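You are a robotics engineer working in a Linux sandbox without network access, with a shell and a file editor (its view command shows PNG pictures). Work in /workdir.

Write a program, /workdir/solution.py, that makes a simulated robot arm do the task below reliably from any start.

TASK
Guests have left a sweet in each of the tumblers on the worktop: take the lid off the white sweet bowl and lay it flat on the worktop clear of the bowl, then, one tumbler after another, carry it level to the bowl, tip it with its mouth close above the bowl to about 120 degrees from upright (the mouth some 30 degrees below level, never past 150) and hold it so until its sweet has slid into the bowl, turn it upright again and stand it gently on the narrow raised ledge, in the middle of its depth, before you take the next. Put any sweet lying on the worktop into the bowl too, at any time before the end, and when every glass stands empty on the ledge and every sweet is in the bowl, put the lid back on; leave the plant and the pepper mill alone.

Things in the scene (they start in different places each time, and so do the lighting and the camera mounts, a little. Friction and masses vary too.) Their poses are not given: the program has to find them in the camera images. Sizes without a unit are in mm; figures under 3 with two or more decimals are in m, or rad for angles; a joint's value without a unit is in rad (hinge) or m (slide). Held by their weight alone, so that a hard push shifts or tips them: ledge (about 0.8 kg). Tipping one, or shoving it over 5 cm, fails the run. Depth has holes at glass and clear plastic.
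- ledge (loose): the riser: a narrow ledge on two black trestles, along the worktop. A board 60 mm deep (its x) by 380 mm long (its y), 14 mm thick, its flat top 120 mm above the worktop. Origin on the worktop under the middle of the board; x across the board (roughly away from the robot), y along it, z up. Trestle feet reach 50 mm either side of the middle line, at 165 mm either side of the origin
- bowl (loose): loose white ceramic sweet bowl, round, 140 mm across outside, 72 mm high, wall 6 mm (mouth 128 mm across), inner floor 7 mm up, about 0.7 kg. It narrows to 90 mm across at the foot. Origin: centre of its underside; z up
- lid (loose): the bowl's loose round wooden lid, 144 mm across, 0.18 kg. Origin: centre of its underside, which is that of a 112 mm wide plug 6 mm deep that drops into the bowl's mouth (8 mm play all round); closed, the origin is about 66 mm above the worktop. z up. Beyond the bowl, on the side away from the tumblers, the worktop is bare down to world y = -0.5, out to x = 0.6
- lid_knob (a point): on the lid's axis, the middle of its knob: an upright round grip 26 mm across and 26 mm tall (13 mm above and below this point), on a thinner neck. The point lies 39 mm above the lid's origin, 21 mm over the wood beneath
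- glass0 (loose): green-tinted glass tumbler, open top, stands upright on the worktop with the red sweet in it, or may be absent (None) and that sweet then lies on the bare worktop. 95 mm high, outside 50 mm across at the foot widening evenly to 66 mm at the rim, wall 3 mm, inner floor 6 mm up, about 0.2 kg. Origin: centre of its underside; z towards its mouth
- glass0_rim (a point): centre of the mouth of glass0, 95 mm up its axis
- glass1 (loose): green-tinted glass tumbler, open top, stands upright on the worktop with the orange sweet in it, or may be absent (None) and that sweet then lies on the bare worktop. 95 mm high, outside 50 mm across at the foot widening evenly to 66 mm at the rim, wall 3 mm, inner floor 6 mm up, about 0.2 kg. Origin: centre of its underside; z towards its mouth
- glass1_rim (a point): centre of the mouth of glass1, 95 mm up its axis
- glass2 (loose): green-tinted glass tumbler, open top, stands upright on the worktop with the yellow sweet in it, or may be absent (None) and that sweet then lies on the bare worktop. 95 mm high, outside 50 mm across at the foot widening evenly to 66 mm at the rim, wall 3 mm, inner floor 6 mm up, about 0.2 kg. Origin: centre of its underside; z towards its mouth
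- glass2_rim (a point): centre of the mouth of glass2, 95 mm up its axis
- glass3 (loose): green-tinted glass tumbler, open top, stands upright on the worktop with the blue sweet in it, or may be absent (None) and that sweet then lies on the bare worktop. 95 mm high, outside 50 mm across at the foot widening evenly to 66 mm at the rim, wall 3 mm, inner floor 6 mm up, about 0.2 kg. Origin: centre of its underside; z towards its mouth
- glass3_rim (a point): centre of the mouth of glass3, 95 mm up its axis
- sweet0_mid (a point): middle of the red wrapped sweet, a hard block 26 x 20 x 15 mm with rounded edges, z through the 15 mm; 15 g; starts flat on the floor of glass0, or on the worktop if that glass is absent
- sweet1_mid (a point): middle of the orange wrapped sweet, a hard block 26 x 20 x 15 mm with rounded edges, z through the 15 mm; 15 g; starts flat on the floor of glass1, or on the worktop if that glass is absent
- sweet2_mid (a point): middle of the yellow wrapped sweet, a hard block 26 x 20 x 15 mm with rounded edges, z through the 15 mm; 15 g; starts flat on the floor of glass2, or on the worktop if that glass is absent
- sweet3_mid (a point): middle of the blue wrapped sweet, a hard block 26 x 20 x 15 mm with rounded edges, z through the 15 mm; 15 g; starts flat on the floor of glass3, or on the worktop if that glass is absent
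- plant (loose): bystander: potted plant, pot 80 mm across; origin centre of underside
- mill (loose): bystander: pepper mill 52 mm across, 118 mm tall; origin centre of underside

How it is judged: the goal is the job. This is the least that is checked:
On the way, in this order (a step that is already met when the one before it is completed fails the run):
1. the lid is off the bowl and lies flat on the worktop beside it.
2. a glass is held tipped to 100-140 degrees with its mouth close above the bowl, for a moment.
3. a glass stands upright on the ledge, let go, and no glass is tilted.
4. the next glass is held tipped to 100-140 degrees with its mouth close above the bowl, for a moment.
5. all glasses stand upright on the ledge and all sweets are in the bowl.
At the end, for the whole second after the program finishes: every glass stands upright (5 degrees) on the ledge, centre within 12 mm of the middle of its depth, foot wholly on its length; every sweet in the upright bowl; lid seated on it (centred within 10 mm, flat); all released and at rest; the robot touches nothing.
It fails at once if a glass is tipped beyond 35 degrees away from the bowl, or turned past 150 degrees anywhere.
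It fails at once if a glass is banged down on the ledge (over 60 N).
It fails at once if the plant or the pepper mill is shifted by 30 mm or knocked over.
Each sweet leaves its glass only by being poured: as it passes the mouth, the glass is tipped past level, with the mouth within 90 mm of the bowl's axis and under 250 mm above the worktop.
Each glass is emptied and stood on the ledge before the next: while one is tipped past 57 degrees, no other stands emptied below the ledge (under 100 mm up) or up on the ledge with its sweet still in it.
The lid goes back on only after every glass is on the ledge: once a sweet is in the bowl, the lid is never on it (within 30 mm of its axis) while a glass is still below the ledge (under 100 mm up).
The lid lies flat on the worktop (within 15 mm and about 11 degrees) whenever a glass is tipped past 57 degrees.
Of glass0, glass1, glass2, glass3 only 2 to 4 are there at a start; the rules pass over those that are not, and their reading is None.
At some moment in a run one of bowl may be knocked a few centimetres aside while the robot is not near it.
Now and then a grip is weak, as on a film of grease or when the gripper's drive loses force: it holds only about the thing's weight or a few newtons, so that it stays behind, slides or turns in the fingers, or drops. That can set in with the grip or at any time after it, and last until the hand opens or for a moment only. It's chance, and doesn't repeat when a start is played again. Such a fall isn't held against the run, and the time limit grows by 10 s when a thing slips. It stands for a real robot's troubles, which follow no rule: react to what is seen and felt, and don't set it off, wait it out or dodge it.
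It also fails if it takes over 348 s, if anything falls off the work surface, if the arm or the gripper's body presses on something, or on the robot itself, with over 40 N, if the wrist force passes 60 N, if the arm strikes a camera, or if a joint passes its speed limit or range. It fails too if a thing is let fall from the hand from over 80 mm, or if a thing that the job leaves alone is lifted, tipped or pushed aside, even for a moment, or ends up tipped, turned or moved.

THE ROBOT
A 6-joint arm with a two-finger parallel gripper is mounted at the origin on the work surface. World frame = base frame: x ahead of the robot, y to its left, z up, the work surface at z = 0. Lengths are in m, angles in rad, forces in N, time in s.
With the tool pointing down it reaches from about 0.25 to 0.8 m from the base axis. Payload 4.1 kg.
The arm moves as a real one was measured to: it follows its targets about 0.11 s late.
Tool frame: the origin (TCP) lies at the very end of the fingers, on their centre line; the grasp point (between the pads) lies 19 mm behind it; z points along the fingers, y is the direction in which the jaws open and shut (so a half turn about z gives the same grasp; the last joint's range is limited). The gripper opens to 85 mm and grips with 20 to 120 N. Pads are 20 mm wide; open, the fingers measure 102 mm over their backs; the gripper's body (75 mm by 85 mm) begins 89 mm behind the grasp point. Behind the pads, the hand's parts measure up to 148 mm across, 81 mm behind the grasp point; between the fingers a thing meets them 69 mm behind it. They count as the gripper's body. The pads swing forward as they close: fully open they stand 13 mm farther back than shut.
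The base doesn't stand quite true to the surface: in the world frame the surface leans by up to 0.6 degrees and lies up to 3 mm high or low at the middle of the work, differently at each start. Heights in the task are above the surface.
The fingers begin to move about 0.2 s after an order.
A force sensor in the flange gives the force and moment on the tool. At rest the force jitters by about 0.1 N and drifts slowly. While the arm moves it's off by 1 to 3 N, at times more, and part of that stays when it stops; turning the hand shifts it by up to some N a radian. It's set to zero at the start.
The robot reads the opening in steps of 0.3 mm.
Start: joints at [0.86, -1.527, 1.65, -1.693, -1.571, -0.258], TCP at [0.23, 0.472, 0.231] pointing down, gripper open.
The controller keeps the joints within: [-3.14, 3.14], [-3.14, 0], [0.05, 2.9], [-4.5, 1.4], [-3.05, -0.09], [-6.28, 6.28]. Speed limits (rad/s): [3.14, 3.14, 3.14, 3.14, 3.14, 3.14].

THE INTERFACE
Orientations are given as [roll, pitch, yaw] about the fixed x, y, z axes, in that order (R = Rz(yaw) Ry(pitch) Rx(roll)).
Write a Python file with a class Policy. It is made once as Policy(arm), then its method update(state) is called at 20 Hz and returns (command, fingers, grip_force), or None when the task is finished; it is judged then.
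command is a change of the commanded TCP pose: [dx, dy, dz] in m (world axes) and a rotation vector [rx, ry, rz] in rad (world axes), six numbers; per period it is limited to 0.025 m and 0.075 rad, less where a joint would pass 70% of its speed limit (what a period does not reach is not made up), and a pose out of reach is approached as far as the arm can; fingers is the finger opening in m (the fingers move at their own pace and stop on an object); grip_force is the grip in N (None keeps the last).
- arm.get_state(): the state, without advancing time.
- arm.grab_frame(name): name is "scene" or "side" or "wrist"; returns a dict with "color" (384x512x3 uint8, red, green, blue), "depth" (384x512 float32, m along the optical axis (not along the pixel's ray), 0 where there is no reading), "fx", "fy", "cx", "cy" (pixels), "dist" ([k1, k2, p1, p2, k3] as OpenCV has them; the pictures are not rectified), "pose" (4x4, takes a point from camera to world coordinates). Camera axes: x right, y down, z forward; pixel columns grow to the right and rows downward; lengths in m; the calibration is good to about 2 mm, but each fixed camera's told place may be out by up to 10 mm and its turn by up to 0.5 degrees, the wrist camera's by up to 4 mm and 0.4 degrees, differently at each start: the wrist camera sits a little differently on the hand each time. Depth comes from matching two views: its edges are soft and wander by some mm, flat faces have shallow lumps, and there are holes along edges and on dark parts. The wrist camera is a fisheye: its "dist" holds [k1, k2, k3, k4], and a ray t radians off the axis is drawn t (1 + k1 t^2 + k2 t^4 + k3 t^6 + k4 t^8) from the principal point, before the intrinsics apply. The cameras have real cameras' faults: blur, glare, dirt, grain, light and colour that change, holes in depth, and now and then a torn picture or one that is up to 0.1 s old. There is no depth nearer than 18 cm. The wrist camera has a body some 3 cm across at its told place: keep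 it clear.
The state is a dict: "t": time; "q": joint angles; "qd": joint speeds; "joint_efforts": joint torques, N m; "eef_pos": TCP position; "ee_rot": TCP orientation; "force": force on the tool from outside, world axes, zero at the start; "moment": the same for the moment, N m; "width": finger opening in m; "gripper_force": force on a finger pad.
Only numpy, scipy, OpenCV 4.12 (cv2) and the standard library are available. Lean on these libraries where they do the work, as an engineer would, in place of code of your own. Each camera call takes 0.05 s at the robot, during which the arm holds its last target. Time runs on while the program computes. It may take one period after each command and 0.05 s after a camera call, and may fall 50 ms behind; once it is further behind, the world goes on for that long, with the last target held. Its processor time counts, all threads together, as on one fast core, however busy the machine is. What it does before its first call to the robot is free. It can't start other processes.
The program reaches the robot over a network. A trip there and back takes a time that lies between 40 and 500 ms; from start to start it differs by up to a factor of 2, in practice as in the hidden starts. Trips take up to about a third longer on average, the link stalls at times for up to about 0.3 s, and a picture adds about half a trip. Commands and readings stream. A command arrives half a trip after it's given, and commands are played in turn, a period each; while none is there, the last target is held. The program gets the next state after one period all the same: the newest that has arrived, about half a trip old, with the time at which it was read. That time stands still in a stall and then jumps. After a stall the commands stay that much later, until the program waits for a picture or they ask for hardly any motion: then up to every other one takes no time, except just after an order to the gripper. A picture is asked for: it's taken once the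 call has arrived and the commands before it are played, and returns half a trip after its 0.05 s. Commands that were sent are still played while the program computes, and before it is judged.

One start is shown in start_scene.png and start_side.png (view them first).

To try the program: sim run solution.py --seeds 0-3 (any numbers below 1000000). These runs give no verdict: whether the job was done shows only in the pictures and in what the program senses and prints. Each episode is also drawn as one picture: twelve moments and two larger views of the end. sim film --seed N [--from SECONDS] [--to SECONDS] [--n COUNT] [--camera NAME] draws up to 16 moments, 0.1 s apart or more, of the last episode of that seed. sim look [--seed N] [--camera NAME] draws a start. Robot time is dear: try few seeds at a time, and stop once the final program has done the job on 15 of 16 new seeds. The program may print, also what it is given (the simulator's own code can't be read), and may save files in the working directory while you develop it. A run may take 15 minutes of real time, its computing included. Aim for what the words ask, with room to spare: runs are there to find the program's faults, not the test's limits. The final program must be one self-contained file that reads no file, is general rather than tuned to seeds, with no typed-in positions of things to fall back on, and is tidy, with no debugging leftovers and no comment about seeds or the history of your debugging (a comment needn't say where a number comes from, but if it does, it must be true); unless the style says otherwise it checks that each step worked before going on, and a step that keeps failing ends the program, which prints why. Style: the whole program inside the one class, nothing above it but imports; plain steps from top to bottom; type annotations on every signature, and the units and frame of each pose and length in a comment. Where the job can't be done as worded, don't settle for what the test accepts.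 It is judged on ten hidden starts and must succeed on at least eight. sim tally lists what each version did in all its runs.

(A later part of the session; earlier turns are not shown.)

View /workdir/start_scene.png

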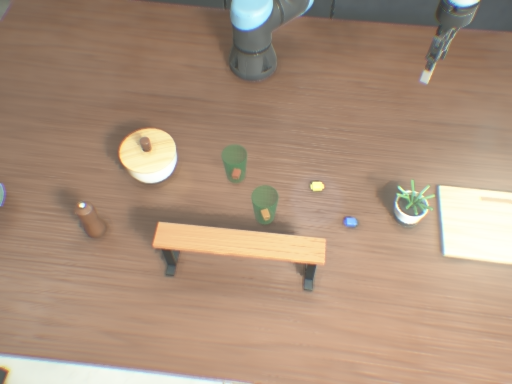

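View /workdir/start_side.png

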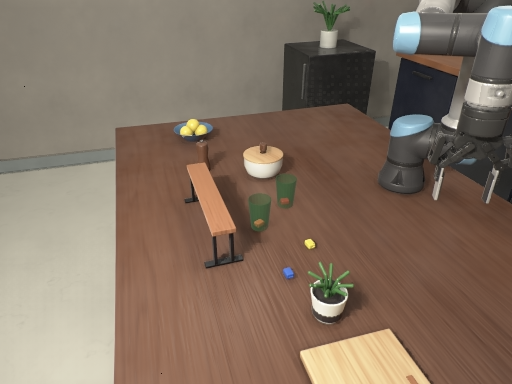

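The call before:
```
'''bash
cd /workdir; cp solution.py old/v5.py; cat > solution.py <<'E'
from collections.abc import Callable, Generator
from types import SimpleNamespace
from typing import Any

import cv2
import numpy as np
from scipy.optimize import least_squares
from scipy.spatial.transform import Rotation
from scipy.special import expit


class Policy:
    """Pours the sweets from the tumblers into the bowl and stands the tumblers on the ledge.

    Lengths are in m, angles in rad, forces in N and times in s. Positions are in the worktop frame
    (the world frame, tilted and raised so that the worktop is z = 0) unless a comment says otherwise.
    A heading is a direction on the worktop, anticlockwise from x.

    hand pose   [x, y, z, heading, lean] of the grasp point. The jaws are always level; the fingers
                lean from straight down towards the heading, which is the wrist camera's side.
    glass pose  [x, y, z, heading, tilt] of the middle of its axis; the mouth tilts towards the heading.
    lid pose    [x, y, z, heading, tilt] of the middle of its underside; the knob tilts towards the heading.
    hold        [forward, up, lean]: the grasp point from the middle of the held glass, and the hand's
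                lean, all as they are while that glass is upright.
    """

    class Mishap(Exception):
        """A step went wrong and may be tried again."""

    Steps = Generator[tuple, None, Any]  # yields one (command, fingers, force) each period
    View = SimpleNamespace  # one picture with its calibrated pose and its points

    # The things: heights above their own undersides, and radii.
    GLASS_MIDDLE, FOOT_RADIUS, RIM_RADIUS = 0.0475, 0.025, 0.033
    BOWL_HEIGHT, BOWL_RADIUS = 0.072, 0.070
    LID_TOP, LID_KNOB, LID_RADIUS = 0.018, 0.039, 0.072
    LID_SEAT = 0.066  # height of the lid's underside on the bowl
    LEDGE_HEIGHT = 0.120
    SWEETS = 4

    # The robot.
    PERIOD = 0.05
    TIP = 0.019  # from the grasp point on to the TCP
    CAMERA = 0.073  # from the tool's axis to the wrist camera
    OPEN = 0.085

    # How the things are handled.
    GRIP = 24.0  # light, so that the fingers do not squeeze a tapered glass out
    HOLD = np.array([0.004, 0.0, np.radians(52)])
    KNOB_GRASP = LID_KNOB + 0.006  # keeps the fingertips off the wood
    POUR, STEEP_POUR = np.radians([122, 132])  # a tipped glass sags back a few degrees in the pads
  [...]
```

```text
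/dev/vda        252G  2.0G   80G   3% /
seed 5: stopped at 131.24 s: the force at the wrist passed 60 N (131.24 s, 0.28 s of it while the program computed)
  peaks (forces smoothed over 0.04 s; joint_speed as a share of its limit): {'wrist_N': 60.35, 'joint_speed': 0.49}
  printed:
      15.7 s  found 2 glasses
      15.7 s  done: survey the worktop
      21.0 s     touch True after 4.4
      21.3 s  done: feel for the worktop
      29.3 s  mishap: the thing in the hand has slipped out
      39.5 s     touch True after 4.7
      41.9 s     lid [ 1.8  0.3 -1.2] 0.14
      41.9 s  done: take the lid off
      41.9 s     pick [ 0.444  0.222  0.048 -0.873  0.   ] gap 0.044
      52.2 s     hold 4.1 1.3 52.0 mis 0.005 w 59.4 f 26.2 True
      56.2 s     hold 4.4 0.5 52.0 mis 0.022 w 59.4 f 26.2 True
      60.9 s  the sweet is in the bowl
      64.5 s     hold 1.4 -0.0 43.9 mis 0.008 w 59.4 f 26.0 True
      68.9 s     hold 0.7 -0.9 46.1 mis 0.034 w 59.4 f 26.1 True
      71.9 s     touch True after 4.9
      75.6 s     placed [1.1 1.6] mis 0.010
      75.6 s  done: empty a glass and stand it on the ledge
      75.6 s     pick [0.538 0.342 0.048 0.175 0.   ] gap 0.035
      81.3 s     hold 3.6 -0.3 52.3 mis 0.007 w 58.6 f 27.8 True
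      85.8 s     hold 5.4 0.6 52.7 mis 0.008 w 58.6 f 27.8 True
      90.5 s  the sweet is in the bowl
      94.3 s     hold 4.9 -0.2 50.1 mis 0.006 w 58.6 f 27.1 True
      99.2 s     hold 2.4 -0.2 50.0 mis 0.024 w 58.6 f 27.1 True
     102.5 s     touch True after 5.5
     106.3 s     placed [ 1.1 -0.1] mis 0.008
     106.3 s  done: empty a glass and stand it on the ledge
seed 6: ran (198.02 s, 0.59 s of it while the program computed)
  peaks (forces smoothed over 0.04 s; joint_speed as a share of its limit): {'wrist_N': 13.66, 'joint_speed': 0.49}
  printed:
      15.4 s  the bowl has moved
      21.0 s  found 4 glasses
      21.0 s  done: survey the worktop
      30.6 s     touch True after 8.1
      30.8 s  done: feel for the worktop
      42.0 s     touch True after 4.9
      44.5 s     lid [ 0.9 -0.3 -1.3] 0.14
      44.5 s  done: take the lid off
      44.5 s     pick [ 0.443  0.216  0.048 -0.524  0.   ] gap 0.054
      53.5 s     hold -1.4 0.2 54.6 mis 0.015 w 57.1 f 33.1 True
      57.4 s     hold -0.6 -0.1 53.6 mis 0.022 w 57.1 f 33.1 True
      62.0 s  the sweet is in the bowl
      65.5 s     hold -0.5 -0.8 52.9 mis 0.019 w 57.1 f 31.9 True
      70.2 s     hold -1.1 -1.4 53.3 mis 0.021 w 57.1 f 31.9 True
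      73.0 s     touch True after 4.0
      76.8 s     placed [-1.4 -0.2] mis 0.012
      76.8 s  done: empty a glass and stand it on the ledge
      76.8 s     pick [ 0.518  0.109  0.048 -1.745  0.   ] gap 0.036
      83.1 s     hold 4.3 0.7 52.4 mis 0.010 w 58.3 f 25.9 True
      86.2 s     hold 5.3 0.2 50.6 mis 0.018 w 58.3 f 25.9 True
      97.5 s     hold 2.9 1.9 48.9 mis 0.013 w 58.3 f 26.0 True
     102.2 s     hold 4.1 -2.9 50.7 mis 0.022 w 58.3 f 26.0 True
     104.9 s     touch True after 3.1
     108.8 s     placed [-0.6 -0.4] mis 0.012
     108.8 s  done: empty a glass and stand it on the ledge
     108.8 s     pick [ 0.423  0.031  0.048 -1.92   0.   ] gap 0.072
     115.3 s     hold 2.6 4.2 48.1 mis 0.007 w 59.6 f 26.1 True
     118.3 s     hold 2.8 3.7 45.7 mis 0.010 w 59.6 f 26.1 True
     123.0 s  the sweet is in the bowl
     126.5 s     hold 2.1 2.0 42.7 mis 0.024 w 59.6 f 26.1 True
     131.1 s     hold 4.0 -1.9 46.8 mis 0.029 w 59.6 f 26.1 True
     134.0 s     touch True after 3.9
     137.7 s     placed [ 0.1 -0.1] mis 0.007
     137.7 s  done: empty a glass and stand it on the ledge
     137.7 s     pick [0.538 0.329 0.048 0.    0.   ] gap 0.038
     142.9 s     hold 3.5 2.2 52.1 mis 0.006 w 59.1 f 26.6 True
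     147.2 s     hold 0.5 2.2 49.4 mis 0.022 w 59.1 f 26.6 True
     158.6 s     hold -2.3 4.3 41.1 mis 0.014 w 59.1 f 26.3 True
     163.6 s     hold 0.4 -1.8 46.8 mis 0.016 w 59.1 f 26.4 True
     166.6 s     touch True after 4.4
     170.1 s     placed [0.3 0.3] mis 0.005
     170.1 s  done: empty a glass and stand it on the ledge
     176.9 s     count 4 [ 0  0 34 78]
     176.9 s  done: gather the loose sweets
     193.8 s     touch True after 9.1
     196.2 s     lid [ 0.6  1.1 -1.4] 0.11
     196.2 s  done: put the lid back on
    d/run_22655876 {'scene': array([-1.3,  2. ]), 'side': array([ 8.6, -5.4]), 'wrist': array([-0.9,  1.6])}
seed 7: ran (163.71 s, 0.44 s of it while the program computed)
  peaks (forces smoothed over 0.04 s; joint_speed as a share of its limit): {'wrist_N': 14.92, 'joint_speed': 0.49}
  printed:
      16.3 s  the bowl has moved
      22.4 s  found 2 glasses
      22.4 s  done: survey the worktop
      32.3 s     touch True after 6.5
      32.6 s  done: feel for the worktop
      44.9 s     touch True after 5.0
      47.4 s     lid [ 0.7 -0.4 -1.3] 0.04
      47.4 s  done: take the lid off
      47.4 s     pick [ 0.543  0.127  0.048 -1.047  0.   ] gap 0.040
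      57.7 s     hold 2.3 0.5 52.4 mis 0.008 w 58.3 f 27.0 True
      61.3 s     hold 7.8 -5.3 53.0 mis 0.027 w 58.3 f 27.0 True
      66.3 s  the sweet is in the bowl
      70.1 s     hold 6.2 -7.2 48.5 mis 0.037 w 58.3 f 26.0 True
      74.8 s     hold 2.3 -0.4 46.9 mis 0.033 w 58.3 f 26.0 True
      78.1 s     touch True after 5.0
      81.9 s     placed [-1.2 -2. ] mis 0.014
      81.9 s  done: empty a glass and stand it on the ledge
      81.9 s     pick [0.517 0.329 0.048 0.    0.   ] gap 0.034
      87.9 s     hold 4.0 0.7 53.2 mis 0.006 w 58.1 f 26.5 True
      92.3 s     hold 8.3 -4.8 54.8 mis 0.026 w 58.1 f 26.5 True
      97.3 s  the sweet is in the bowl
     101.1 s     hold 5.8 -6.3 48.9 mis 0.025 w 58.1 f 26.2 True
     106.3 s     hold 1.9 -3.3 47.4 mis 0.019 w 58.1 f 26.2 True
     109.1 s     touch True after 3.0
     112.8 s     placed [-2.  -1.2] mis 0.008
     112.8 s  done: empty a glass and stand it on the ledge
     140.8 s     count 4 [ 24  62  12 123]
     140.8 s  done: gather the loose sweets
     159.2 s     touch True after 9.2
     161.7 s     lid [ 0.4 -0.4 -1.5] 0.12
     161.7 s  done: put the lid back on
    d/run_22647236 {'scene': array([ 2.7, -2.2]), 'side': array([-0.4,  0.1]), 'wrist': array([-1.1, -1.1])}
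seed 5 drawn, picture: /workdir/pics/film_17_5.png
seed 6 drawn, picture: /workdir/pics/film_17_6.png
seed 7 drawn, picture: /workdir/pics/film_17_7.png
3 run
```

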